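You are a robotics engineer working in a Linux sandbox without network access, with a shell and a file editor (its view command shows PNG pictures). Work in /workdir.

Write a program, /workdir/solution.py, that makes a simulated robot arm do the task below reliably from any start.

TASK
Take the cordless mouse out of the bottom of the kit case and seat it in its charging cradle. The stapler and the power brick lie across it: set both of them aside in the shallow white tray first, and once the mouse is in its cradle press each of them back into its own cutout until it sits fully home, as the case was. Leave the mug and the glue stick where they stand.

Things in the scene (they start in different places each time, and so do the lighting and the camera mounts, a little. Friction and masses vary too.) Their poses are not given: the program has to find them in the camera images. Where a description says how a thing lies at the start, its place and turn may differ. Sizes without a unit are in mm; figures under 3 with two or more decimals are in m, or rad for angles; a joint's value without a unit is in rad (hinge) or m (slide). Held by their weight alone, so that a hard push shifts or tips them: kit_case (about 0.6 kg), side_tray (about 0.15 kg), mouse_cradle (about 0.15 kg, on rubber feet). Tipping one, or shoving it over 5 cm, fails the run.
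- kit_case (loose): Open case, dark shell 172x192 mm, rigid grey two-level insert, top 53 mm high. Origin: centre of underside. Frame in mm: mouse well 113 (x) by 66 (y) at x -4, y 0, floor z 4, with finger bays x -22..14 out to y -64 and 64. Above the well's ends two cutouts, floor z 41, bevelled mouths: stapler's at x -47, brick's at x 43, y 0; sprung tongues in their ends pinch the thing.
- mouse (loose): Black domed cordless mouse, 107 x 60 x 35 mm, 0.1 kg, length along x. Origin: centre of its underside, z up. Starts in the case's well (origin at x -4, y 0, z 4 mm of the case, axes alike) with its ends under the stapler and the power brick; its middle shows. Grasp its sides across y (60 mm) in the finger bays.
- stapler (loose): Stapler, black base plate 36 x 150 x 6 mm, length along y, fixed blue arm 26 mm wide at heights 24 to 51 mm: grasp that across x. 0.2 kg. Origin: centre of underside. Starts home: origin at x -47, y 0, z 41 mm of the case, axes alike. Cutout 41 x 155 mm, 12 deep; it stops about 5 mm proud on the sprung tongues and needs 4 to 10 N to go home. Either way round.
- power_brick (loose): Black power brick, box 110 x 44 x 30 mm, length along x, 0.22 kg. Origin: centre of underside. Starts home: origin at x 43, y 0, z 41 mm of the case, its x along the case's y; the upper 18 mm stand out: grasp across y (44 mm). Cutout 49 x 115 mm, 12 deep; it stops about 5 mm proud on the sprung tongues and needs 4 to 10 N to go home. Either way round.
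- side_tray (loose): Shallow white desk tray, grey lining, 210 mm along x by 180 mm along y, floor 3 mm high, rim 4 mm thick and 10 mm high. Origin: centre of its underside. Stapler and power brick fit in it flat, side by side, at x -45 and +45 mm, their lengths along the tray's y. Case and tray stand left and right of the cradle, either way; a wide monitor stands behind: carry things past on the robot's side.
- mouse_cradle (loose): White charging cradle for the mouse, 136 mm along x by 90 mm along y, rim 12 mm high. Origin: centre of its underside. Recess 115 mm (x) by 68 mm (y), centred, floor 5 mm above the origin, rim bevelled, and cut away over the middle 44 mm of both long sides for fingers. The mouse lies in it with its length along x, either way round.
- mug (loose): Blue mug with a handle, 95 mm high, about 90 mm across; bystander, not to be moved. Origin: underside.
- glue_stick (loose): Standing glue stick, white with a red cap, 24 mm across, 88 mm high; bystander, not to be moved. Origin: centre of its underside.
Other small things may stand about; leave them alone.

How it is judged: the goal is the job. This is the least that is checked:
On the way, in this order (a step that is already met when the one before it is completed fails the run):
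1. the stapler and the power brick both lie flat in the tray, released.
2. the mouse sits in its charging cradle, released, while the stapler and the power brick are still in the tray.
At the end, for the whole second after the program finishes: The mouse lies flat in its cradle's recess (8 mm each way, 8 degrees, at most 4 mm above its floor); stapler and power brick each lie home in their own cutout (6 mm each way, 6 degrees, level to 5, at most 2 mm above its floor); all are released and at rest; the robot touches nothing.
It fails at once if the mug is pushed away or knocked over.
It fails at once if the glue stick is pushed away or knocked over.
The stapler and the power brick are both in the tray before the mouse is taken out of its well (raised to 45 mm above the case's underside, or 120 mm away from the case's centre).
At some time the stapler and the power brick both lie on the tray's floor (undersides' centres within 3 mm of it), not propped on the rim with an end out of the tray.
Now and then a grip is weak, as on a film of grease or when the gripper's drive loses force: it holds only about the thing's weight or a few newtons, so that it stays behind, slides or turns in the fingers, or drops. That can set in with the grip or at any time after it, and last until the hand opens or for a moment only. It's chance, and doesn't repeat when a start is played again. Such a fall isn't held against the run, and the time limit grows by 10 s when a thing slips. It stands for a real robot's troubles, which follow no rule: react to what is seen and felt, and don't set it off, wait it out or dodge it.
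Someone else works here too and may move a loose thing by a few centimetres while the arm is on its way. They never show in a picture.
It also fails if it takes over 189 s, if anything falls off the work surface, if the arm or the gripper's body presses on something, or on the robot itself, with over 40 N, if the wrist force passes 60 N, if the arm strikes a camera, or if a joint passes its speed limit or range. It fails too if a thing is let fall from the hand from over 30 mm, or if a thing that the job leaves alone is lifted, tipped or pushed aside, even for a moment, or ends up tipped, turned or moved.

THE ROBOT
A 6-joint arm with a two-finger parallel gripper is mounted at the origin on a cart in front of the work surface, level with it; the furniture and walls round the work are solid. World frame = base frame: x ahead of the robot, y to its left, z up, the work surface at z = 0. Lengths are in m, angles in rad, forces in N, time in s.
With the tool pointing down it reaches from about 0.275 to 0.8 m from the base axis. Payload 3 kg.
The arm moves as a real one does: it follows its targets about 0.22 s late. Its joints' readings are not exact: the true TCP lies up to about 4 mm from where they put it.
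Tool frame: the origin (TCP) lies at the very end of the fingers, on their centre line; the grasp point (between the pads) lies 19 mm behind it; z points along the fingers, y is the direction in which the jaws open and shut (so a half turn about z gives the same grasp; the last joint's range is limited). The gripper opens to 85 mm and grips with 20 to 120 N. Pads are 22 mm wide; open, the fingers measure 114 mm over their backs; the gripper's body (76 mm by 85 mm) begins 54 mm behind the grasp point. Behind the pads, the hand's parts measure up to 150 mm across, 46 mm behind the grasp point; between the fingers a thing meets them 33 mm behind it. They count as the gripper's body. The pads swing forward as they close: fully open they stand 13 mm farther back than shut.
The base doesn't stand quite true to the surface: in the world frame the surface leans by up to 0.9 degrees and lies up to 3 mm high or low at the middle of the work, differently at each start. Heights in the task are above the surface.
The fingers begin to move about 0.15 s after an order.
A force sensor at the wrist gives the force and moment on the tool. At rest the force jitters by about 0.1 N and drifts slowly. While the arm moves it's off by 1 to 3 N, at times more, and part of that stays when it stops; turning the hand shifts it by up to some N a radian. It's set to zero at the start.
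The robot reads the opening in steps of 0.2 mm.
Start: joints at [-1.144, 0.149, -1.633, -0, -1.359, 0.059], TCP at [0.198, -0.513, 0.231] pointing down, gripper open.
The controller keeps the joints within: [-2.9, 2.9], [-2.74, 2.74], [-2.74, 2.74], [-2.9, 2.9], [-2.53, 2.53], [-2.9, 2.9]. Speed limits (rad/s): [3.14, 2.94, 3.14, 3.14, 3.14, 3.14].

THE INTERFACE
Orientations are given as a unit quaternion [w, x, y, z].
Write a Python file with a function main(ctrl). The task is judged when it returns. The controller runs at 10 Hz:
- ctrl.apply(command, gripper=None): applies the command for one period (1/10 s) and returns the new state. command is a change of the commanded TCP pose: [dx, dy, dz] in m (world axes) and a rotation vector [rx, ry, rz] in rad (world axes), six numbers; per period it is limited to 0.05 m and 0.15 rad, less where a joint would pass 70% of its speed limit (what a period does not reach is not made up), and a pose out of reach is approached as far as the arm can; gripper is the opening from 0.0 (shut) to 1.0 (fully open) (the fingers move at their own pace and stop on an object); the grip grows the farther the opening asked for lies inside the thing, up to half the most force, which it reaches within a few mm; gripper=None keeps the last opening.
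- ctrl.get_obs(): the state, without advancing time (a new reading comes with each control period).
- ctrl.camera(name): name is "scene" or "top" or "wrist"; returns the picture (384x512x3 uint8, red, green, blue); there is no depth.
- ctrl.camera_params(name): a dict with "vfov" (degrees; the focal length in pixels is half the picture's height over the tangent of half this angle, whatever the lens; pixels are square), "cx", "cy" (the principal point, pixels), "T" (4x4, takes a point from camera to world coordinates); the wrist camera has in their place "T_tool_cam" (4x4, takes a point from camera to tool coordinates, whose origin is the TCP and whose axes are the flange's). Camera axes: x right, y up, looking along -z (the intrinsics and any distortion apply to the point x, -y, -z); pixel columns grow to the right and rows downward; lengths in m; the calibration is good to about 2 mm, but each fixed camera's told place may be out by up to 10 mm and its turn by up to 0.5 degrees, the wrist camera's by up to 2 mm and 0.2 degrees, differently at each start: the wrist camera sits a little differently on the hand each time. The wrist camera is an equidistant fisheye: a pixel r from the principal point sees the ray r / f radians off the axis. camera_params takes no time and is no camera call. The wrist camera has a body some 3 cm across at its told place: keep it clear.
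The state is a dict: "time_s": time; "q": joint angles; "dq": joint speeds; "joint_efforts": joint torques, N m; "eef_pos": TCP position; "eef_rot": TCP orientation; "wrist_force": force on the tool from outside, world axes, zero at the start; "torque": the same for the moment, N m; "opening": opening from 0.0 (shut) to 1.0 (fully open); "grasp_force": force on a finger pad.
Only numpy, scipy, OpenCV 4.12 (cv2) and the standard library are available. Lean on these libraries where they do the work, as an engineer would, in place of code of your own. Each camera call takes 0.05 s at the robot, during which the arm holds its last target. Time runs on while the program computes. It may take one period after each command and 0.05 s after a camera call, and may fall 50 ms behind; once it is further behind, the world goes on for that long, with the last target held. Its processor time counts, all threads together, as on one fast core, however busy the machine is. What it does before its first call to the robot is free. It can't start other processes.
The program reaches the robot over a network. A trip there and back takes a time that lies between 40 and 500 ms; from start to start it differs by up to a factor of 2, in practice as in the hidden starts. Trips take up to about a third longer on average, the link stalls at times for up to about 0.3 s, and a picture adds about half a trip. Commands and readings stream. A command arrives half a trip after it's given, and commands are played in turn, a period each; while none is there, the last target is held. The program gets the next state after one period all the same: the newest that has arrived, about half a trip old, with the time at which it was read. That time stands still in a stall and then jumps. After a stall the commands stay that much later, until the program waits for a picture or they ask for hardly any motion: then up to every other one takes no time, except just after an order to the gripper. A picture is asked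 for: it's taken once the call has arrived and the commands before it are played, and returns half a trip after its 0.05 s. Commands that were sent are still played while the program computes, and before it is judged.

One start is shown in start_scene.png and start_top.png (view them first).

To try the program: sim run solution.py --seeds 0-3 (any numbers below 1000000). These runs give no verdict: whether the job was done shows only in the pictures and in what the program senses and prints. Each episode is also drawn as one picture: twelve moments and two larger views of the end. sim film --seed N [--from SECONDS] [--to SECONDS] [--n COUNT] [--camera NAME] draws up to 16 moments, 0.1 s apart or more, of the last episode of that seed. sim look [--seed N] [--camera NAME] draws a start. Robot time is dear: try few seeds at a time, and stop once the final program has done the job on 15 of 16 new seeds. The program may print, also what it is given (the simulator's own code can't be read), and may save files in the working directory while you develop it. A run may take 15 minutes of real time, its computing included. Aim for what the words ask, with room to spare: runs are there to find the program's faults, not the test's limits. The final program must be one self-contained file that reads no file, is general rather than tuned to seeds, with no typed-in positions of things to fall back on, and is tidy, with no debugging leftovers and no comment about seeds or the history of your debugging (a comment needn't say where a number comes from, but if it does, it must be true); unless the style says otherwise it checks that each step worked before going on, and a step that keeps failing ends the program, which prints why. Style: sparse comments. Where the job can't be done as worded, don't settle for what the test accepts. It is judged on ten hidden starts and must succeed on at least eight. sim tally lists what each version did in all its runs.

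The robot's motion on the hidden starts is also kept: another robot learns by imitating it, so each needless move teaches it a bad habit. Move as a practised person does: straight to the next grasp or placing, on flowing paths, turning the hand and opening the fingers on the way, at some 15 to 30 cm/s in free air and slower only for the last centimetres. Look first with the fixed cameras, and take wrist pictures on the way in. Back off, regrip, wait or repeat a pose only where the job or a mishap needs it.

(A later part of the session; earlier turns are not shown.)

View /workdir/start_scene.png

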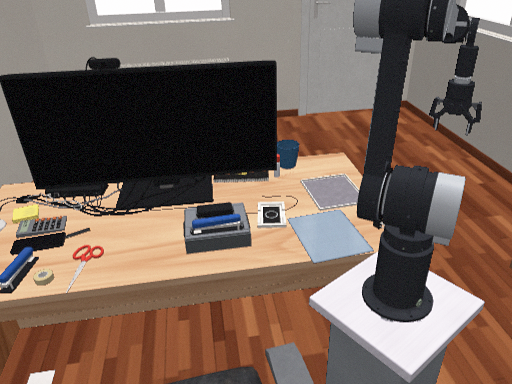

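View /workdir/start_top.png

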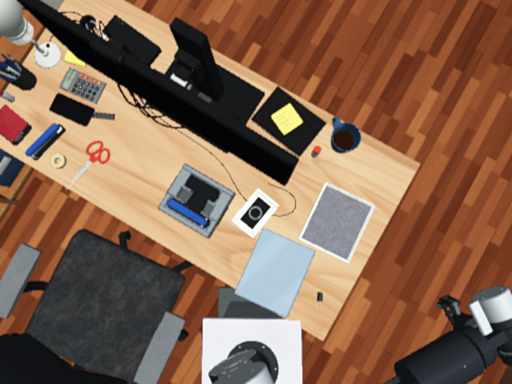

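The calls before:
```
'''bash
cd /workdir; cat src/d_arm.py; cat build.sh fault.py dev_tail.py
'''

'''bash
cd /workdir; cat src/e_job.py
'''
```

```text

# ---------------------------------------------------------------- arm
# A hand pose is (x, y, z, yaw, lean). The jaw axis stays level; yaw is the bearing of the camera's side,
# and a positive lean tips the fingers toward that side.

DOWN = np.diag([1.0, -1.0, -1.0, 1.0])
SHOULDER_HEIGHT, SHOULDER_SIDE, UPPER_ARM, FOREARM, WRIST_SIDE, HAND = 0.283, 0.0181, 0.3768, 0.5043, 0.0504, 0.3186
JOINT_LIMITS = np.array([2.9, 2.74, 2.74, 2.9, 2.53, 2.9])
PERIOD = 0.1
PICTURE_AGE = 0.105  # a wrist picture is about this much older than the reading that comes with it
METRIC = np.array([1, 1, 1, 0.22, 0.3])
FREE_SPEED, ACCELERATION, JOINT_SPEED = 0.28, 0.7, 1.5


def hand_frame(pose):
    return frame(pose[:3], pose[3], -pose[4]) @ DOWN


def hand_pose(T):
    """The hand pose of a frame, with its yaw on the side that the last joint can reach."""
    bearing = np.arctan2(T[1, 3], T[0, 3]) + 0.06
    yaw = bearing + wrap(np.arctan2(T[0, 1], -T[1, 1]) - bearing)
    return np.r_[T[:3, 3], yaw, np.arctan2(T[0, 2] * np.cos(yaw) + T[1, 2] * np.sin(yaw), -T[2, 2])]


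def shifted(pose, offset):
    return pose + np.r_[offset, 0, 0]


def hand_axes(poses):
    cy, sy, cl, sl = np.cos(poses[:, 3]), np.sin(poses[:, 3]), np.cos(poses[:, 4]), np.sin(poses[:, 4])
    return np.c_[cy * cl, sy * cl, sl], np.c_[sy, -cy, 0 * cy], np.c_[cy * sl, sy * sl, -cl]


def forward(q):
    return (frame((0, 0, SHOULDER_HEIGHT), q[0]) @ frame((0, SHOULDER_SIDE, 0), 0, q[1])
            @ frame((0, 0, UPPER_ARM), 0, -q[2]) @ frame((0, 0, FOREARM), q[3])
            @ frame((0, -WRIST_SIDE, 0), 0, -q[4]) @ frame((0, 0, HAND), q[5] + np.pi))


def solve_arm(poses):
    """Joint angles and the direction of the fifth joint's axis for an array of hand poses."""
    x, y, z = hand_axes(poses)
    axis = np.zeros_like(x)
    for _ in range(6):
        c = poses[:, :3] - HAND * z + WRIST_SIDE * axis - SHOULDER_HEIGHT * UP
        out = np.sqrt(np.maximum(c[:, 0] ** 2 + c[:, 1] ** 2 - SHOULDER_SIDE ** 2, 1e-6))
        q1 = np.arctan2(c[:, 1], c[:, 0]) - np.arctan2(SHOULDER_SIDE, out)
        bend = np.arccos(np.clip((out ** 2 + c[:, 2] ** 2 - UPPER_ARM ** 2 - FOREARM ** 2)
                                 / (2 * UPPER_ARM * FOREARM), -1, 1))
        q2 = np.arctan2(out, c[:, 2]) - np.arctan2(FOREARM * np.sin(bend), UPPER_ARM + FOREARM * np.cos(bend))
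        forearm = np.c_[np.cos(q1) * np.sin(q2 + bend), np.sin(q1) * np.sin(q2 + bend), np.cos(q2 + bend)]
        axis = np.cross(forearm, z)
        axis /= np.linalg.norm(axis, axis=1, keepdims=True) + 1e-9
    side = np.c_[-np.sin(q1), np.cos(q1), 0 * q1]
    q4 = np.arctan2(np.sum(np.cross(side, axis) * forearm, 1), np.sum(side * axis, 1))
    q5 = -np.arccos(np.clip(np.sum(forearm * z, 1), -1, 1))
    turn = q1 - poses[:, 3]
    q6 = turn + wrap(np.arctan2(-np.sum(axis * x, 1), -np.sum(axis * y, 1)) - turn)
    return np.c_[q1, q2, -bend, q4, q5, q6], axis


def schedule(waypoints, speeds, blend):
    """One pose per period along a path with rounded corners; speeds holds a limit for each leg."""
    waypoints = np.array(waypoints)
    knots = np.r_[0, np.cumsum(np.linalg.norm(np.diff(waypoints, axis=0) * METRIC, axis=1) + 1e-6)]
    s = np.linspace(0, knots[-1], int(knots[-1] / MM) + 3)
    path = np.column_stack([np.interp(s, knots, column) for column in waypoints.T])
    half = min(int(blend / s[1]), len(s) - 1)
    if half:
        padded = np.pad(path, ((half, half), (0, 0)), "reflect", reflect_type="odd")
        path = uniform_filter1d(padded, 2 * half + 1, axis=0)[half:-half]
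    limit = np.broadcast_to(speeds, len(knots) - 1)[np.clip(np.searchsorted(knots, s) - 1, 0, len(knots) - 2)] ** 2
    joint_rate = np.abs(np.gradient(solve_arm(path)[0], s, axis=0)).max(1)
    limit = np.minimum(limit, (JOINT_SPEED / (joint_rate + 1e-6)) ** 2)
    limit[[0, -1]] = 0
    gain = 2 * ACCELERATION * s
    limit = np.minimum.accumulate(limit - gain) + gain
    speed = np.sqrt(np.maximum(np.minimum.accumulate((limit + gain)[::-1])[::-1] - gain, 0))
    t = np.r_[0, np.cumsum(2 * np.diff(s) / (speed[1:] + speed[:-1]))]
    ticks = np.linspace(0, t[-1], int(np.ceil(t[-1] / PERIOD)) + 1)[1:]
    return np.column_stack([np.interp(ticks, t, column) for column in path.T])


class Arm:
    def __init__(self, ctrl):
        self.ctrl = ctrl
        self.obs = ctrl.get_obs()
        self.target = hand_pose(forward(self.obs["q"]))
        self.camera = ctrl.camera_params("wrist")
        self.picture_time = 0.2

    @property
    def position(self):
        return np.array(self.obs["eef_pos"])

    @property
    def width(self):
        return self.obs["opening"] * JAW_SPAN

    @property
    def force(self):
        return np.array(self.obs["wrist_force"])

    def step(self, pose=None, width=None):
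        pose = self.target if pose is None else pose
        turn = Rotation.from_matrix(hand_frame(pose)[:3, :3] @ hand_frame(self.target)[:3, :3].T).as_rotvec()
        opening = None if width is None else float(np.clip(width / JAW_SPAN, 0, 1))
        self.obs = self.ctrl.apply(np.r_[pose[:3] - self.target[:3], turn], opening)
        self.target = pose

    def follow(self, waypoints, speeds=FREE_SPEED, blend=0.0, width=None, stop=None, width_above=0.0):
        """Move through the waypoints, setting the opening once high enough. False if stop() cut it short."""
        for pose in schedule([self.target, *waypoints], speeds, blend):
            due = width is not None and self.position[2] >= width_above
            self.step(pose, width if due else None)
            width = None if due else width
            if stop and stop():
                return False
        return True

    def set_jaws(self, width):
        """Order an opening and wait until the fingers are there or have stopped on something."""
        start = last = self.width
        self.step(width=width)
        for _ in range(20):
            self.step()
            stalled = abs(self.width - last) < 0.5 * MM and abs(last - start) > 3 * MM
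            if abs(self.width - width) < 3 * MM or (stalled and width < start):
                return
            last = self.width

    def look(self):
        """Wrist picture, with the hand masked out. One whose moment a stall of the link has blurred is retaken."""
        for _ in range(3):
            before = self.obs
            image = self.ctrl.camera("wrist")
            self.obs = self.ctrl.get_obs()
            elapsed = self.obs["time_s"] - before["time_s"]
            self.picture_time = min(self.picture_time, max(elapsed, 0.15))
            moving = np.linalg.norm(self.position - before["eef_pos"]) > 2 * MM
            if not moving or 0.05 < elapsed < self.picture_time + 0.075:
                break
        span = max(elapsed, PICTURE_AGE)
        motion = CubicHermiteSpline((-span, 0), (before["q"], self.obs["q"]), (before["dq"], self.obs["dq"]))
        tool = forward(motion(-PICTURE_AGE))
        view = View(image, self.camera, tool @ self.camera["T_tool_cam"], fisheye=True)
        view.free = view.without([transform(tool, part) for part in hand_parts(self.width)], margin=4)
        return view, tool


class Surroundings:
    """Keeps the hand, the wrist and a carried thing off the monitor, the desk, the bystanders and the joint limits."""

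    def __init__(self, monitor, bystanders, camera):
        self.to_monitor = np.linalg.inv(monitor)
        self.bystanders = cKDTree(bystanders) if len(bystanders) else None
        self.front = -monitor[:3, 0]
        self.bias = np.zeros(3)
        # Spheres (x, y, z, radius) round the hand in the tool frame, and round the wrist motor along its axis.
        self.hand = np.array([(*camera["T_tool_cam"][:3, 3], 0.023), (0, 0, -0.082, 0.03)]
                             + [(0, 0, -z, 0.04) for z in np.arange(0.102, HAND, 0.022)]
                             + [(0, s * y, z, r) for s in (-1, 1) for y, z, r in ((0.055, -0.068, 0.02),
                                                                                  (0.035, -0.025, 0.017))])
        self.motor = np.array([(x, 0, 0, 0.048) for x in (0, 0.04, 0.075)]
                              + [(0.11, 0.028 * np.cos(a), 0.028 * np.sin(a), 0.018) for a in np.arange(8) * 45 * DEG])

    def clearance(self, poses, axis, load):
        hand = self.hand if load is None else np.vstack([self.hand, load])
        x, y, z = hand_axes(poses)
        centres = np.concatenate([
            poses[:, None, :3] + hand[:, :3] @ np.stack([x, y, z], 1),
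            (poses[:, :3] - HAND * z)[:, None] + self.motor[:, :3] @ np.stack([axis, np.cross(z, axis), z], 1)], 1)
        centres -= self.bias
        radii = np.broadcast_to(np.r_[hand[:, 3], self.motor[:, 3]], centres.shape[:2])
        outside = np.abs(transform(self.to_monitor, centres) - (0.02, 0.4, 0.2)) - (0.02, 0.4, 0.2)
        gap = np.linalg.norm(np.maximum(outside, 0), axis=-1) + np.minimum(outside.max(-1), 0) - radii
        gap[:, :2] = np.minimum(gap[:, :2], centres[:, :2, 2] - radii[:, :2])
        low = centres[..., 2] - radii < BYSTANDER_HEIGHT + 0.03
        if self.bystanders and low.any():
            aside = np.minimum(self.bystanders.query(centres[low][:, :2], distance_upper_bound=0.08)[0], 0.08)
            above = np.maximum(centres[low][:, 2] - BYSTANDER_HEIGHT, 0)
            gap[low] = np.minimum(gap[low], np.hypot(aside, above) - radii[low])
        return gap.min(1)

    def margins(self, paths, load):
        """Clearance, and the play left to a joint limit or a straight wrist, at each pose of an array of paths."""
        paths = np.asarray(paths)
        poses = paths.reshape(-1, 5)
        joints, axis = solve_arm(poses)
        play = np.minimum((JOINT_LIMITS - np.abs(joints)).min(1), np.abs(joints[:, 4]) - 0.2)
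        return self.clearance(poses, axis, load).reshape(paths.shape[:2]), play.reshape(paths.shape[:2])

    def hazard(self, paths, load=None, room=0.025):
        """Cost of each pose: nil with room to spare, steep near a collision or a joint limit."""
        gap, play = self.margins(paths, load)
        return 60 * np.maximum(room - gap, 0) + 1500 * np.maximum(0.01 - gap, 0) + 400 * np.maximum(0.07 - play, 0)

    def route(self, start, end, load):
        """A short smooth way between two raised poses, bowed to the robot's side as far as needed."""
        u = np.linspace(0, 1, 29)
        straight = start + (end - start) * u[:, None]
        gap, play = self.margins([straight], load)
        room = np.minimum(0.035, np.minimum(gap[0, 0] + 0.1 * u, gap[0, -1] + 0.1 * (1 - u)))
        if np.all(gap >= room) and play.min() >= min(0.07, play[0, 0], play[0, -1]):
            return straight
        # Three sine modes for each of x and y, and one for the timing of the turn.
        modes = np.zeros((7, len(u), 5))
        for k in range(3):
            modes[k, :, 0] = modes[k + 3, :, 1] = 0.1 * np.sin((k + 1) * np.pi * u) / (k + 1)
        modes[6, :, 3:] = np.outer(np.sin(np.pi * u) / np.pi, (end - start)[3:])

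        def cost(weights):
            paths = straight + np.tensordot(weights, modes, 1)
            gap, play = self.margins(paths, load)
            effort = len(u) * np.sum((np.diff(paths, axis=1) * METRIC) ** 2, (1, 2))
            return 10 * effort + np.sum(1500 * np.maximum(room - gap, 0) ** 2 + 300 * np.maximum(0.07 - play, 0) ** 2, 1)

        def cost_and_slope(weights):
            costs = cost(weights + np.vstack([np.zeros(7), 1e-3 * np.eye(7)]))
            return costs[0], (costs[1:] - costs[0]) / 1e-3

        inward = -(start + end)[:2] / np.linalg.norm((start + end)[:2])
        bows = np.outer(np.arange(0, 2.1, 0.4), (inward[0], 0, 0, inward[1], 0, 0, 0))
        best = minimize(cost_and_slope, bows[cost(bows).argmin()], jac=True, method="L-BFGS-B",
                        bounds=[(-2.5, 2.5)] * 6 + [(-0.9, 0.9)], options={"maxfun": 25, "ftol": 1e-3})
        path = straight + np.tensordot(best.x, modes, 1)
        if self.margins([path], load)[0].min() < min(-0.005, gap[0, 0] - 0.003):
            raise Failure("there is no clear way past the monitor and the things around it")
        return path

cat src/*.py dev_tail.py > dev.py; for a in "$@"; do echo "$a" >> dev.py; done

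# fault injection: loosen the grip once, FAULT=(n-th carry, steps after squeeze, steps long)
_apply=Rec.apply
def _fapply(s,cmd,g=None):
    st=s.__dict__.setdefault('st',dict(n=0,k=None,g=None))
    if g is not None:
        w=g*JAW_SPAN
        hit=[m for m in(STAPLER,BRICK,MOUSE) if abs(w-(m.grip_width-SQUEEZE))<1e-5]
        if hit: st.update(n=st['n']+1,k=0,g=g,m=hit[0])
        else: st['k']=None
    elif st['k'] is not None:
        st['k']+=1
        for n,k,d in FAULT:
            if st['n']==n and st['k']==k: g=(st['m'].grip_width+0.003)/JAW_SPAN;print('FAULT',st['m'].name)
            if st['n']==n and st['k']==k+d: g=st['g']
    return _apply(s,cmd,g)
Rec.apply=_fapply

import pickle, time
np.set_printoptions(precision=3,suppress=True,linewidth=170)
REC=dict(obs=[],pics=[],notes=[])
def _ps(T):
    e=Rotation.from_matrix(T[:3,:3]).as_euler('ZYX',degrees=True);return '[%.1f %.1f %.1f | %.1f %.1f %.1f]'%(*(T[:3,3]*1e3),*e)
def note(*a):
    t=REC['obs'][-1][2]['time_s'] if REC['obs'] else 0
    REC['notes'].append((t,len(REC['pics'])-1,a))
    if len(a)==5 and getattr(a[2],'shape',0)==(4,4): print('%.1f p%d'%(t,len(REC['pics'])-1),a[0],a[1],_ps(a[2]),'q%.2f'%a[3],'d',_ps(np.linalg.inv(a[4])@a[2]))
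    elif a[0]!='press' or VERBOSE: print('%.1f'%t,*a)
VERBOSE=False
DOUBLE=False
class Rec:
    def __init__(s,c): s.c=c;REC['P']={n:c.camera_params(n) for n in('top','wrist','scene')}
    def apply(s,cmd,g=None):
        o=s.c.apply(cmd,g);REC['obs'].append((np.array(cmd),g,o));return o
    def get_obs(s): return s.c.get_obs()
    def camera_params(s,n): return s.c.camera_params(n)
    def camera(s,n):
        im=s.c.camera(n);REC['pics'].append((n,im,s.c.get_obs(),len(REC['obs'])))
        if DOUBLE and n=='wrist':
            for k in range(6): s.apply(np.zeros(6))
            im=s.c.camera(n);REC['pics'].append((n,im,s.c.get_obs(),len(REC['obs'])))
        return im
_main=main
def main(ctrl):
    try: _main(Rec(ctrl))
    finally:
        import zlib
        name='d/run_%08x.pkl'%zlib.crc32(REC['P']['top']['T'].tobytes())
        pickle.dump(REC,open(name,'wb'));print(name)
```

```text

# ---------------------------------------------------------------- the job

STAGES = [[(STAPLER, TRAY), (BRICK, TRAY)],
          [(STAPLER, TRAY), (BRICK, TRAY), (MOUSE, CRADLE)],
          [(MOUSE, CRADLE), (BRICK, CASE), (STAPLER, CASE)]]
TRIES = 6
HALF_TURN = frame(yaw=np.pi)
CASE_TOP = 0.053
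SQUEEZE = 0.008
HOME_FORCE = 15
# Allowed offsets from a seat: along, across, up (mm), turn and tilt (degrees).
TOLERANCE = {TRAY: (8, 14, 4, 6, 6), CRADLE: (5.5, 5.5, 3.5, 6, 5), CASE: (4, 4, 3, 4, 4)}
UNWORKABLE = 25  # cost above which a release is not attempted


def seat(thing, holder):
    return IN_CRADLE if holder is CRADLE else (IN_TRAY if holder is TRAY else IN_CASE)[thing]


def body(thing, T):
    return np.vstack([transform(T, points) for _, points in thing.parts])


def resting_poses(thing, upright, eye):
    """The ways a thing may lie that look like this upright pose at first sight."""
    poses = [upright] if thing is BRICK else [upright, upright @ HALF_TURN]
    if thing is STAPLER:
        sight = upright[:3, 3] + UP * thing.plane - eye
        arm = eye + sight * (1 - 0.026 / sight[2])
        poses += [frame(arm, heading(T)) @ twist((0, 0, 0, roll, 0, 0)) @ frame((0, 0, -0.037))
                  for T in poses for roll in (-96 * DEG, 96 * DEG)]
    return poses


def grip_frame(thing, flip, lean, along):
    """The tool frame in the thing's frame. Leaning fingers stay centred on the mouse's finger bays."""
    tip = (along + (0.02 if thing is MOUSE else 0.008) * np.tan(lean), 0, thing.grip_height + 0.011 * abs(np.sin(lean)))
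    return frame(yaw=flip) @ frame(tip, 0, -lean) @ DOWN @ frame((0, 0, pad_setback(thing.grip_width)))


def backward(pose):
    """Sideways step per unit of rise that draws a leaning hand back along itself."""
    return np.array([np.cos(pose[3]), np.sin(pose[3]), 0]) * -np.tan(pose[4])


def near(a, b, distance):
    return np.linalg.norm(a[:3] - b[:3]) < distance and np.abs(a[3:] - b[3:]).max() < 0.16


def heel_height(thing, heel):
    """How far above its seat a thing's middle is when it touches down heel first."""
    return 0.4 * thing.size[0] * abs(heel)


def landing(pose, heel):
    """The way back up from a release, per unit of height: slanted, so that a heel rocks without sliding."""
    return UP + backward(np.r_[pose[:4], np.copysign(heel / 2, pose[4])])


class Job:
    def __init__(self, ctrl):
        self.arm = Arm(ctrl)
        params = ctrl.camera_params("top")
        top = View(ctrl.camera("top"), params, params["T"])
        self.surveyed = survey(top)
        self.around = Surroundings(self.surveyed[MONITOR], find_bystanders(top, self.surveyed), self.arm.camera)
        self.holders = {holder: self.surveyed[holder] for holder in (CASE, TRAY, CRADLE)}
        self.survey_errors = {}
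        self.rests = {thing: (CASE, T) for thing, T in IN_CASE.items()}
        self.untouched = set(IN_CASE)
        self.pressed = set()
        self.lost = None
        self.taken_from = None
        self.held = None
        self.in_hand = None

    # -- what is where

    def pose(self, thing):
        holder, T = self.rests[thing]
        return self.holders[holder] @ T if holder else T

    def record(self, thing, T):
        for holder, at in self.holders.items():
            local = np.linalg.inv(at) @ T
            if np.all(np.abs(local[:2, 3]) < holder.parts[0][1][:, :2].max(0)):
                self.rests[thing] = (holder, local)
                return
        self.rests[thing] = (None, T)

    def seat_error(self, thing, holder):
        E = np.linalg.inv(self.holders[holder] @ seat(thing, holder)) @ self.pose(thing)
        return np.r_[E[:2, 3] / MM, max(E[2, 3] / MM, 0), wrap(heading(E), np.pi) / DEG, tilt(E) / DEG]

    def done(self, thing, holder):
        return (np.all(np.abs(self.seat_error(thing, holder)) < TOLERANCE[holder])
                and (holder is not CASE or thing in self.pressed))

    def toppled(self, thing):
        return thing is STAPLER and tilt(self.pose(thing)) > 55 * DEG

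    def on_tongues(self, thing):
        return np.all(np.abs(self.seat_error(thing, CASE)) < (4, 4, 9, 4, 7))

    def skyline(self, around=None):
        """Height of the tallest thing on the desk, or of the tallest near a point."""
        tops = [(self.holders[CASE][:3, 3], self.holders[CASE][2, 3] + CASE_TOP)]
        tops += [(self.pose(t)[:3, 3], body(t, self.pose(t))[:, 2].max()) for t in self.rests if t is not self.held]
        return max([z for at, z in tops if around is None or np.hypot(*(at[:2] - around[:2])) < 0.16], default=0.0)

    def see_holder(self, view, holder, free):
        """Find the holder again, wherever it may have been moved to nearby."""
        prior = self.holders[holder]
        model = holder
        if holder is CRADLE and self.held is not MOUSE and self.rests[MOUSE][0] is CRADLE:
            model = Model(holder.name, holder.parts[:1], holder.plane, holder.patches[::2])
        sigma = (10, 10, 5, 0.4, 0.4, 5)
        T, quality = view.fit(model, frame(prior[:3, 3], heading(prior)), sigma, free)
        if quality < 0.75 or holder not in self.survey_errors:
            start = view.search(model, prior[:3, 3], 0.07, heading(prior) + np.arange(-24, 25, 4) * DEG, 0.004, free)
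            T, quality = max((T, quality), view.fit(model, start[0][1], sigma, free), key=lambda fit: fit[1])
        note('holder', holder.name, T, quality, prior)
        if quality < 0.5:
            return False
        self.holders[holder] = T
        if holder not in self.survey_errors:
            self.correct_survey(holder)
        return True

    def correct_survey(self, holder):
        """Use a holder's first close look to take out the top camera's error."""
        self.survey_errors[holder] = self.holders[holder][:3, 3] - self.surveyed[holder][:3, 3]
        usable = {h: e for h, e in self.survey_errors.items() if np.hypot(*e[:2]) < 0.02}
        if not usable:
            return

        def error_at(other):
            distances = [np.linalg.norm(self.surveyed[h][:2, 3] - self.surveyed[other][:2, 3]) for h in usable]
            return np.average(list(usable.values()), 0, 1 / (np.array(distances) + 0.1))

        self.around.bias = error_at(MONITOR)
        for other in self.holders.keys() - self.survey_errors.keys():
            self.holders[other] = moved(self.surveyed[other], error_at(other) * (1, 1, 0))

    def off_pad(self, view):
        """The usable pixels less the edge of the cradle's black pad, which could pass for a black thing's."""
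        pad, free = transform(self.holders[CRADLE], CRADLE_PAD), view.free.copy()
        if np.linalg.norm(pad[0] - view.eye) < 0.4:
            cv2.polylines(free, [view.project(view.outline(pad, 0.002)[0]).round().astype(np.int32)], True, 0, 6)
        return free

    def see_thing(self, view, thing, reach=0.06, spot=None):
        """Find a resting thing: where it was last, or else within reach of there or of the given spot."""
        prior = self.pose(thing)
        T, quality = view.fit(thing, prior, (5, 5, 3, 1.5, 2, 4), self.off_pad(view), (8, 5, 4, 3, 3))
        note('thing', thing.name, T, quality, prior)
        if quality < 0.75 or self.lost is thing:
            fits = self.search_thing(view, thing, prior[:3, 3] if spot is None else spot, reach)
            T, quality = max([(T, quality + 0.08)] + fits, key=lambda fit: fit[1])
            note('search', thing.name, T, quality, prior)
        if quality < 0.68:
            return False
        self.record(thing, T)
        return True

    def search_thing(self, view, thing, spot, reach):
        others = [body(t, self.pose(t)) for t in self.rests if t is not thing]
        free = view.without(others + [transform(self.holders[CRADLE], CRADLE_PAD)], margin=1)
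        outlines = self.off_pad(view)
        case, desk = self.holders[CASE], self.holders[TRAY][2, 3]
        levels = [desk + 0.003]
        if np.hypot(*(case[:2, 3] - spot[:2])) < reach + 0.1:
            levels.append(case[2, 3] + 0.047)
        fits = []
        for z in levels:
            for score, start in view.search(thing, np.r_[spot[:2], z], reach, np.arange(0, 180, 9) * DEG, 0.004,
                                            free, count=2 if thing is STAPLER else 3):
                if score > 0.25:
                    fits += [view.fit(thing, T, (10, 10, 8, 6, 8, 8), outlines, (12, 9, 6, 4, 3, 3))
                             for T in resting_poses(thing, start, view.eye)]
        return [(T, quality) for T, quality in fits if body(thing, T)[:, 2].min() > desk - 0.011]

    def see_held(self, view, tool):
        """Measure how the held thing really sits between the fingers."""
        prior, free = tool @ self.in_hand, self.off_pad(view)
        T, quality = view.fit(self.held, prior, (3, 2, 2, 0.3, 1.5, 1.5 if self.held is MOUSE else 0.4), free, (8, 5, 4, 3, 3))
        note('held', self.held.name, T, quality, prior)
        if quality < 0.75:
            starts = [tool @ frame((0, 0, -0.015)) @ frame((0, 0, 0.015 + sag), 0, pitch * DEG) @ self.in_hand
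                      for sag in (0, 0.012) for pitch in (0, -12, 12, -25, 25, -40, 40)]
            fits = [view.fit(self.held, start, (6, 2, 6, 0.5, 8, 0.5), free, (12, 8, 5, 3, 3)) for start in starts]
            T, quality = max(fits + [(T, quality + 0.12)], key=lambda fit: fit[1])
            note('heldsearch', self.held.name, T, quality, prior)
        if quality > 0.45:
            self.in_hand = np.linalg.inv(tool) @ T

    # -- planning

    def underhang(self, pose):
        """How far the load reaches below the TCP."""
        if not self.held:
            return 0.0
        return max(pose[2] - body(self.held, hand_frame(pose) @ self.in_hand)[:, 2].min(), 0.0)

    def load(self):
        """Spheres round the held thing, in the tool frame."""
        if not self.held:
            return None
        length, _, height = self.held.size
        centres = np.array([(x * (length - height) / 2, 0, height / 2) for x in (-1, -0.5, 0, 0.5, 1)])
        return np.c_[transform(self.in_hand, centres), np.full(5, height / 2 + 0.004)]

    def above(self, pose, rise=0.035):
        """The pose from which to look and go down."""
        return self.raised(pose, max(rise, self.skyline(pose) + 0.014 + self.underhang(pose) - pose[2]))

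    def raised(self, pose, rise):
        """Straight up from a pose, or slanting the way the hand leans where straight up is not clear."""
        back = backward(pose) / abs(np.tan(pose[4])) if abs(pose[4]) > 0.1 else self.around.front
        slants = np.arange(0, 1.6, 0.25)
        paths = [[shifted(pose, (UP + k * back) * rise * u) for u in (0.4, 0.7, 1)] for k in slants]
        return paths[np.argmin(self.around.hazard(paths, self.load()).mean(1) + 0.4 * slants)][-1]

    def best_release(self, thing, holder, in_hand, yaw, rock=True):
        """The best way to seat a thing that is held like this, as (cost, hand pose, heel angle).

        Where the hand has to lean more than it does in its grip, as under the monitor, the thing may land
        heel first and be rocked flat about the pads.
        """
        goal = self.holders[holder] @ seat(thing, holder)
        pivot = frame((0, 0, thing.grip_height - 0.006))
        to_tool = np.linalg.inv(in_hand @ pivot)
        heels = np.arange(-36, 37, 4) * DEG if rock and holder is not CASE else [0.0]
        options = [(hand_pose(goal @ flip @ pivot @ frame(pitch=heel) @ to_tool), heel)
                   for flip in (np.eye(4), HALF_TURN) for heel in heels]
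        entry = 0.01 if holder is CRADLE else 0.04
        hazards = self.around.hazard([(pose, shifted(pose, landing(pose, heel) * (entry + heel_height(thing, heel))))
                                      for pose, heel in options]).max(1)
        return min(((hazard + 10 * abs(heel) + 20 * heel ** 2 + abs(pose[3] - yaw), pose, heel)
                    for hazard, (pose, heel) in zip(hazards, options)), key=lambda option: option[0])

    def crowding(self, thing, pose, opening):
        """Share of the open fingers that would be inside some other thing at this pose."""
        w = opening / 2 / MM
        fingers = np.vstack([box((-13, 0, 13), (s * w, s * (w + out)), (-pad_setback(opening) / MM + z,))
                             for s in (-1, 1) for out, z in ((10, 2), (17, -10), (35, -44))])
        fingers = transform(hand_frame(pose), fingers)
        solids = [(self.pose(t), t.size) for t in self.rests if t is not thing]
        solids += [(self.holders[CASE], (0.172, 0.192, CASE_TOP)), (self.holders[CRADLE], (0.136, 0.09, 0.012))]
        return sum(np.all(np.abs(transform(np.linalg.inv(T), fingers)) < np.array(size) * (0.5, 0.5, 1), 1).mean()
                   for T, size in solids)

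    def seated(self, thing):
        holder = self.rests[thing][0]
        return ((holder is CASE or holder is (CRADLE if thing is MOUSE else TRAY))
                and np.all(np.abs(self.seat_error(thing, holder)) < (8, 12, 9, 6, 7)))

    def best_grip(self, thing, holder):
        """The grip, and the opening, that is clear at both ends of the move and needs the least turning."""
        leans = [BAY_LEAN] if thing is MOUSE and self.rests[thing][0] is CASE else thing.leans
        options = []
        for flip, lean in itertools.product((0, np.pi), np.r_[0, leans, np.negative(leans)] * DEG):
            grip = grip_frame(thing, flip, lean, 0)
            pose = hand_pose(self.pose(thing) @ grip)
            cost = (self.around.hazard([[pose, shifted(pose, UP * 0.06)]]).max() + 3 * abs(lean)
                    + abs(pose[3] - self.arm.target[3])
                    + self.best_release(thing, holder, np.linalg.inv(grip), pose[3], thing is MOUSE)[0])
            options.append((cost, flip, lean))
        cost, flip, lean = min(options)
        note('grip', thing.name, round(cost, 1))
        along, opening = 0.0, thing.grip_width + 0.02
        if not self.seated(thing):
            def awkwardness(choice):
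                pose = hand_pose(self.pose(thing) @ grip_frame(thing, flip, lean, choice[0]))
                return self.crowding(thing, pose, choice[1]) + abs(choice[0]) - choice[1]

            shifts = np.linspace(-1, 1, 5) * (0.012 if thing is MOUSE else 0.03)
            along, opening = min(itertools.product(shifts, (opening, opening - 0.009)), key=awkwardness)
        return grip_frame(thing, flip, lean, along), opening

    def fingertip_pose(self, spot):
        """The best hand pose that sets the shut fingertips on the origin of this frame."""
        poses = np.array([hand_pose(spot @ frame((0, 0, 0.009 * abs(np.sin(lean))), flip, lean) @ DOWN)
                          for flip in (0, np.pi) for lean in np.arange(-21, 22, 7) * DEG])
        costs = np.abs(poses[:, 3] - self.arm.target[3]) + 3 * np.abs(poses[:, 4]) + self.around.hazard([poses])[0]
        return poses[costs.argmin()]

    # -- moving

    def dropped(self):
        return self.held is not None and self.arm.width < self.held.grip_width - SQUEEZE + 1.5 * MM

    def check_hold(self):
        if self.dropped():
            self.lose()
            raise Mishap("it slipped out of the fingers")

    def lose(self):
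        """Let go, and expect the thing below the hand unless it never left its place."""
        thing, T = self.held, forward(self.arm.obs["q"]) @ self.in_hand
        if np.linalg.norm((T - self.pose(thing))[:2, 3]) > 0.03:
            self.rests[thing] = (None, frame(np.r_[T[:2, 3], self.holders[TRAY][2, 3]], heading(T)))
            self.lost = thing
        self.held = None
        self.arm.step(width=thing.grip_width + 0.02)

    def travel(self, end, width=None):
        """Rise clear of everything, cross over and sink to the end pose, slowly enough there for a picture."""
        start, brink = self.arm.target, self.raised(end, 0.014)
        if np.linalg.norm((end - start) * METRIC) < 0.07 and start[2] > end[2] - 0.012:
            self.arm.follow([shifted(end, UP * 0.006), end], (0.2, 0.02), 0.003, width, self.dropped)
        else:
            level = self.skyline() + 0.03 + self.underhang(start)
            rise = max(level - start[2], 0)
            boxed_in = self.held and self.rests[self.held][0] is CASE
            top = shifted(start, UP * rise) if boxed_in else self.raised(start, rise)
            path = self.around.route(top, self.raised(brink, max(level - brink[2], 0)), self.load())
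            left = np.linalg.norm((path - path[-1])[:, :2], axis=1)
            path -= np.outer(np.clip(1 - left / 0.06, 0, 1) * np.linspace(0, 1, len(path)), path[-1] - brink)
            snug = shifted(start, UP * min(0.005, rise)) if self.held else start + (top - start) * 0.1
            lift = (0.035, 0.12) if self.held else (0.1, 0.2)
            self.arm.follow([snug, *path, end], np.r_[lift, np.full(len(path) - 1, FREE_SPEED), 0.033], 0.016,
                            width, self.dropped, min(self.skyline(start), end[2] - 0.01))
        self.check_hold()

    def lower(self, pose, slow, speed, rest, way=UP):
        """Line up above a pose and go down to it, the last stretch slowly. False if something is in the way."""
        if self.around.margins([[pose]], None)[0].min() < -0.004:
            raise Failure("the hand does not fit between the monitor and the place it has to go")
        drop = max(self.arm.target[2] - pose[2], 0.002)
        waypoints = [shifted(pose, way * h) for h in (min(slow + 0.012, 0.85 * drop), min(slow, 0.7 * drop), 0)]
        return self.arm.follow(waypoints, (0.13, 0.1, speed), 0.005,
                               stop=lambda: (self.arm.force - rest)[2] > 12 or self.dropped())

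    def press(self, floor, force, rest, way=UP):
        """Creep down until the support pushes back with this force. Returns the height above floor at which it did.

        The target leads the hand by only a few mm, which bounds the push however late the readings come.
        """
        arm, lead = self.arm, 0.0024 + force * 7e-5
        while arm.target[2] > floor - 0.008 and not self.dropped():
            push, gap = (arm.force - rest)[2], arm.position[2] - floor
            note('press', round((arm.target[2] - floor) * 1e3, 1), round(gap * 1e3, 1), (arm.force - rest).round(1), round(arm.obs['grasp_force'], 1))
            if push > force + (7 if gap > 2.5 * MM else 0):
                return gap
            arm.step(shifted(arm.target, -way * np.clip(arm.target[2] - arm.position[2] + lead, 0.0002, 0.0014)))
        return -np.inf

    def eased(self):
        """The target, raised to where the hand really is."""
        return shifted(self.arm.target, UP * max(self.arm.position[2] - self.arm.target[2], 0))

    # -- steps

    def close_in(self, thing, plan):
        """Go above the pose that plan() gives with an opening, look, and plan anew until the two agree."""
        pose, width = plan(True)
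        for _ in range(4):
            planned, seated = pose, self.seated(thing)
            self.travel(self.above(planned), width)
            view, _ = self.arm.look()
            holder = self.rests[thing][0]
            holder_seen = holder and self.see_holder(view, holder, view.free)
            if not (holder_seen if thing in self.untouched else self.see_thing(view, thing)):
                self.lost = thing
                raise Mishap("it is not where it was")
            if thing in self.untouched: note('home', thing.name, *view.fit(thing, self.pose(thing), (5, 5, 3, 1.5, 2, 4), reaches=(8, 5, 4, 3, 3)), self.pose(thing))
            pose, _ = plan(False)
            if near(pose, planned, 0.015) and seated == self.seated(thing):
                return pose
            pose, width = plan(True)
        raise Mishap("it does not stay in one place")

    def pick(self, thing, holder):
        arm, grip, opening = self.arm, None, None

        def plan(anew):
            nonlocal grip, opening
            if self.toppled(thing):
                raise Mishap("it lies on its side")
            if anew:
                grip, opening = self.best_grip(thing, holder)
            return hand_pose(self.pose(thing) @ grip), opening

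        pose = self.close_in(thing, plan)
        self.untouched.discard(thing)
        self.pressed.discard(thing)
        self.taken_from = self.pose(thing)[:3, 3]
        slow, speed = (0.04 if thing is MOUSE else 0.01, 0.06) if self.seated(thing) else (0.032, 0.018)
        if not self.lower(pose, slow, speed, arm.force):
            pose = self.eased()
            arm.step(pose)
            if pose[2] > plan(False)[0][2] + 0.009:
                raise Mishap("the fingers met something on the way down")
        arm.step()
        arm.set_jaws(thing.grip_width - 0.0012)
        note('grasp', thing.name, round(arm.width * 1e3, 1), arm.obs['grasp_force'], arm.force, (arm.position - pose[:3]) * 1e3)
        if arm.width > thing.grip_width + 0.006:
            arm.set_jaws(arm.width + 0.012)
            raise Mishap("the fingers did not close on its sides")
        # The pads swing forward as they tighten, so the squeeze comes as the lift begins.
        # The elbow lags the shoulder at lift-off, which a small lead outward makes up for.
        lead = 0.003 * np.r_[pose[:2], 0] / np.hypot(*pose[:2])
        arm.step(shifted(pose, lead + UP * 0.0045))
        arm.step(shifted(pose, lead + UP * 0.006))
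        arm.step(shifted(pose, lead + UP * 0.008), thing.grip_width - SQUEEZE)
        self.held, self.in_hand = thing, np.linalg.inv(grip)

    def place(self, thing, holder):
        arm = self.arm
        _, pose, heel = self.best_release(thing, holder, self.in_hand, arm.target[3])
        for attempt in itertools.count():
            planned = pose
            self.travel(self.above(planned, 0.04 + heel_height(thing, heel)))
            view, tool = arm.look()
            self.check_hold()
            load = [transform(tool @ self.in_hand, points) for _, points in thing.parts]
            seen = self.see_holder(view, holder, view.without(load, margin=5))
            self.see_held(view, tool)
            cost, pose, heel = self.best_release(thing, holder, self.in_hand, arm.target[3])
            if cost > UNWORKABLE and holder is CASE:
                return self.place(thing, TRAY)
            if seen and near(pose, planned, 0.025):
                break
            if attempt == 3:
                raise Failure(f"cannot line the {thing.name} up with the {holder.name}")
        rest = arm.force
        note('release', pose, heel / DEG, round(cost, 2), 'w %.1f f %.0f' % (arm.width * 1e3, arm.obs['grasp_force']))
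        way, rock = landing(pose, heel), heel_height(thing, heel)
        if holder is CASE:
            self.lower(shifted(pose, UP * 0.003), 0.011, 0.022, rest)
        else:
            self.lower(shifted(pose, way * (0.0015 + 0.2 * rock)), 0.006 + 0.8 * rock, 0.03, rest, way)
        gap = self.press(pose[2], HOME_FORCE if holder is CASE else 12 if heel else 4, rest, way)
        self.check_hold()
        goal = self.holders[holder] @ seat(thing, holder)
        self.record(thing, goal if (hand_frame(pose) @ self.in_hand)[:3, 0] @ goal[:3, 0] > 0 else goal @ HALF_TURN)
        self.held = None
        if holder is CASE and -3.5 * MM < gap < 5.5 * MM:
            self.pressed.add(thing)
        arm.step(self.eased(), thing.grip_width + 0.016)
        note('gap', round(gap * 1e3, 1))
        self.inspect(thing, holder)

    def push_home(self, thing):
        """Press with the shut fingertips on a thing that stands proud in its cutout."""
        arm = self.arm

        def plan(_):
            return self.fingertip_pose(self.holders[CASE] @ IN_CASE[thing] @ frame((0, 0, thing.size[2]))), 0.0

        pose = self.close_in(thing, plan)
        if not self.on_tongues(thing):
            return
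        rest = arm.force
        self.lower(shifted(pose, UP * 0.005), 0.008, 0.025, rest)
        gap = self.press(pose[2], HOME_FORCE, rest)
        note('pushgap', round(gap * 1e3, 1))
        if -6 * MM < gap < 4 * MM:
            self.pressed.add(thing)
        arm.step(shifted(self.eased(), UP * 0.004))
        self.record(thing, self.pose(thing) @ frame((0, 0, -self.seat_error(thing, CASE)[2] * MM)))
        self.inspect(thing, CASE)

    def set_upright(self, thing):
        """Bear down on the upper edge of the toppled stapler's base plate and draw it over onto its base."""
        arm, plate = self.arm, thing.size[1]

        def plan(_):
            if not self.toppled(thing):
                raise Mishap("it is upright after all")
            T = self.pose(thing)
            edge = transform(T, np.array([0, np.copysign(plate / 2, T[2, 1]), 0.003]))
            return self.fingertip_pose(frame(edge, heading(T))), 0.0

        pose = self.close_in(thing, plan)
        rest, T = arm.force, self.pose(thing)
        away = np.cross(UP, T[:3, 0])
        away *= -np.sign(away @ T[:3, 2]) / np.linalg.norm(away)
        self.lower(shifted(pose, UP * 0.004), 0.012, 0.02, rest)
        if np.isinf(self.press(pose[2], 4, rest)):
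            raise Mishap("the fingertips missed its base plate")
        top = shifted(self.eased(), -UP * 0.0015)
        arc = [shifted(top, away * (0.007 + plate * np.sin(a)) - UP * plate * (1 - np.cos(a)))
               for a in np.arange(0, 61, 10) * DEG]
        if arm.follow([top, *arc], 0.025, stop=lambda: np.linalg.norm(arm.force - rest) > 30):
            arm.follow([shifted(arm.target, away * 0.025 + UP * 0.004)], 0.05)
        else:
            arm.step(self.eased())
        self.record(thing, frame(np.r_[T[:2, 3] + away[:2] * plate / 2, body(thing, T)[:, 2].min()], heading(T)))

    def inspect(self, thing, holder):
        """See how the thing lies once the fingers are off it."""
        arm = self.arm
        for _ in range(3):
            arm.step()
        view, _ = arm.look()
        self.see_holder(view, holder, view.without([body(thing, self.pose(thing))]))
        if not self.see_thing(view, thing):
            self.lost = thing
            raise Mishap("it is not where it was put")
        note('seat', thing.name, self.seat_error(thing, holder), self.done(thing, holder))

    def find_lost(self):
        """Look from higher up for a thing that has got away, and see what it may have knocked."""
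        thing, arm = self.lost, self.arm
        guess = self.pose(thing)[:3, 3]
        spots = [(guess, 0.13, 0.09), (guess, 0.22, 0.18)]
        if self.taken_from is not None:
            spots += [((guess + self.taken_from) / 2, 0.22, 0.18), (self.taken_from, 0.17, 0.12)]
        for spot, height, reach in spots:
            poses = [np.r_[spot[:2] - 0.03 * np.array([np.cos(yaw), np.sin(yaw)]) + back * self.around.front[:2],
                           height, yaw, 0]
                     for back in np.arange(0, 0.16, 0.03) for yaw in arm.target[3] + np.arange(-2, 3) * 0.5]
            costs = [12 * np.hypot(*(p[:2] - spot[:2])) + abs(p[3] - arm.target[3]) for p in poses]
            self.travel(poses[np.argmin(costs + self.around.hazard([poses], room=0.035)[0])], thing.grip_width + 0.02)
            view, _ = arm.look()
            seen = [holder for holder, T in list(self.holders.items())
                    if np.hypot(*(T[:2, 3] - spot[:2])) < 0.15 and self.see_holder(view, holder, view.free)]
            if CASE in seen if thing in self.untouched else self.see_thing(view, thing, reach, spot):
                self.lost = None
                for other in self.rests.keys() - self.untouched - {thing}:
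                    if np.hypot(*(self.pose(other) - self.pose(thing))[:2, 3]) < 0.13:
                        self.see_thing(view, other, 0.04)
                return
        raise Failure(f"the {thing.name} is nowhere to be seen")

    def run(self):
        for stage in STAGES:
            tries = dict.fromkeys(stage, 0)
            while step := next((s for s in stage if self.lost is s[0] or not self.done(*s)), None):
                thing, holder = step
                tries[step] += 1
                if tries[step] > TRIES:
                    raise Failure(f"the {thing.name} is still not in the {holder.name} after {TRIES} tries")
                try:
                    if self.lost:
                        self.find_lost()
                    if self.done(thing, holder):
                        continue
                    if self.toppled(thing):
                        self.set_upright(thing)
                    elif holder is CASE and self.on_tongues(thing):
                        self.push_home(thing)
                    else:
                        self.pick(thing, holder)
                        self.place(thing, holder)
                except Mishap as mishap:
                    print(f"{thing.name}: {mishap}")
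        top = self.raised(self.arm.target, 0.07)
        self.arm.follow([self.arm.target + (top - self.arm.target) * 0.1, top], (0.1, 0.2))
        self.arm.step()


def main(ctrl):
    try:
        Job(ctrl).run()
        print("Done: the mouse is in its cradle, and the stapler and the power brick are home.")
    except Failure as failure:
        print(f"Stopped: {failure}.")
```

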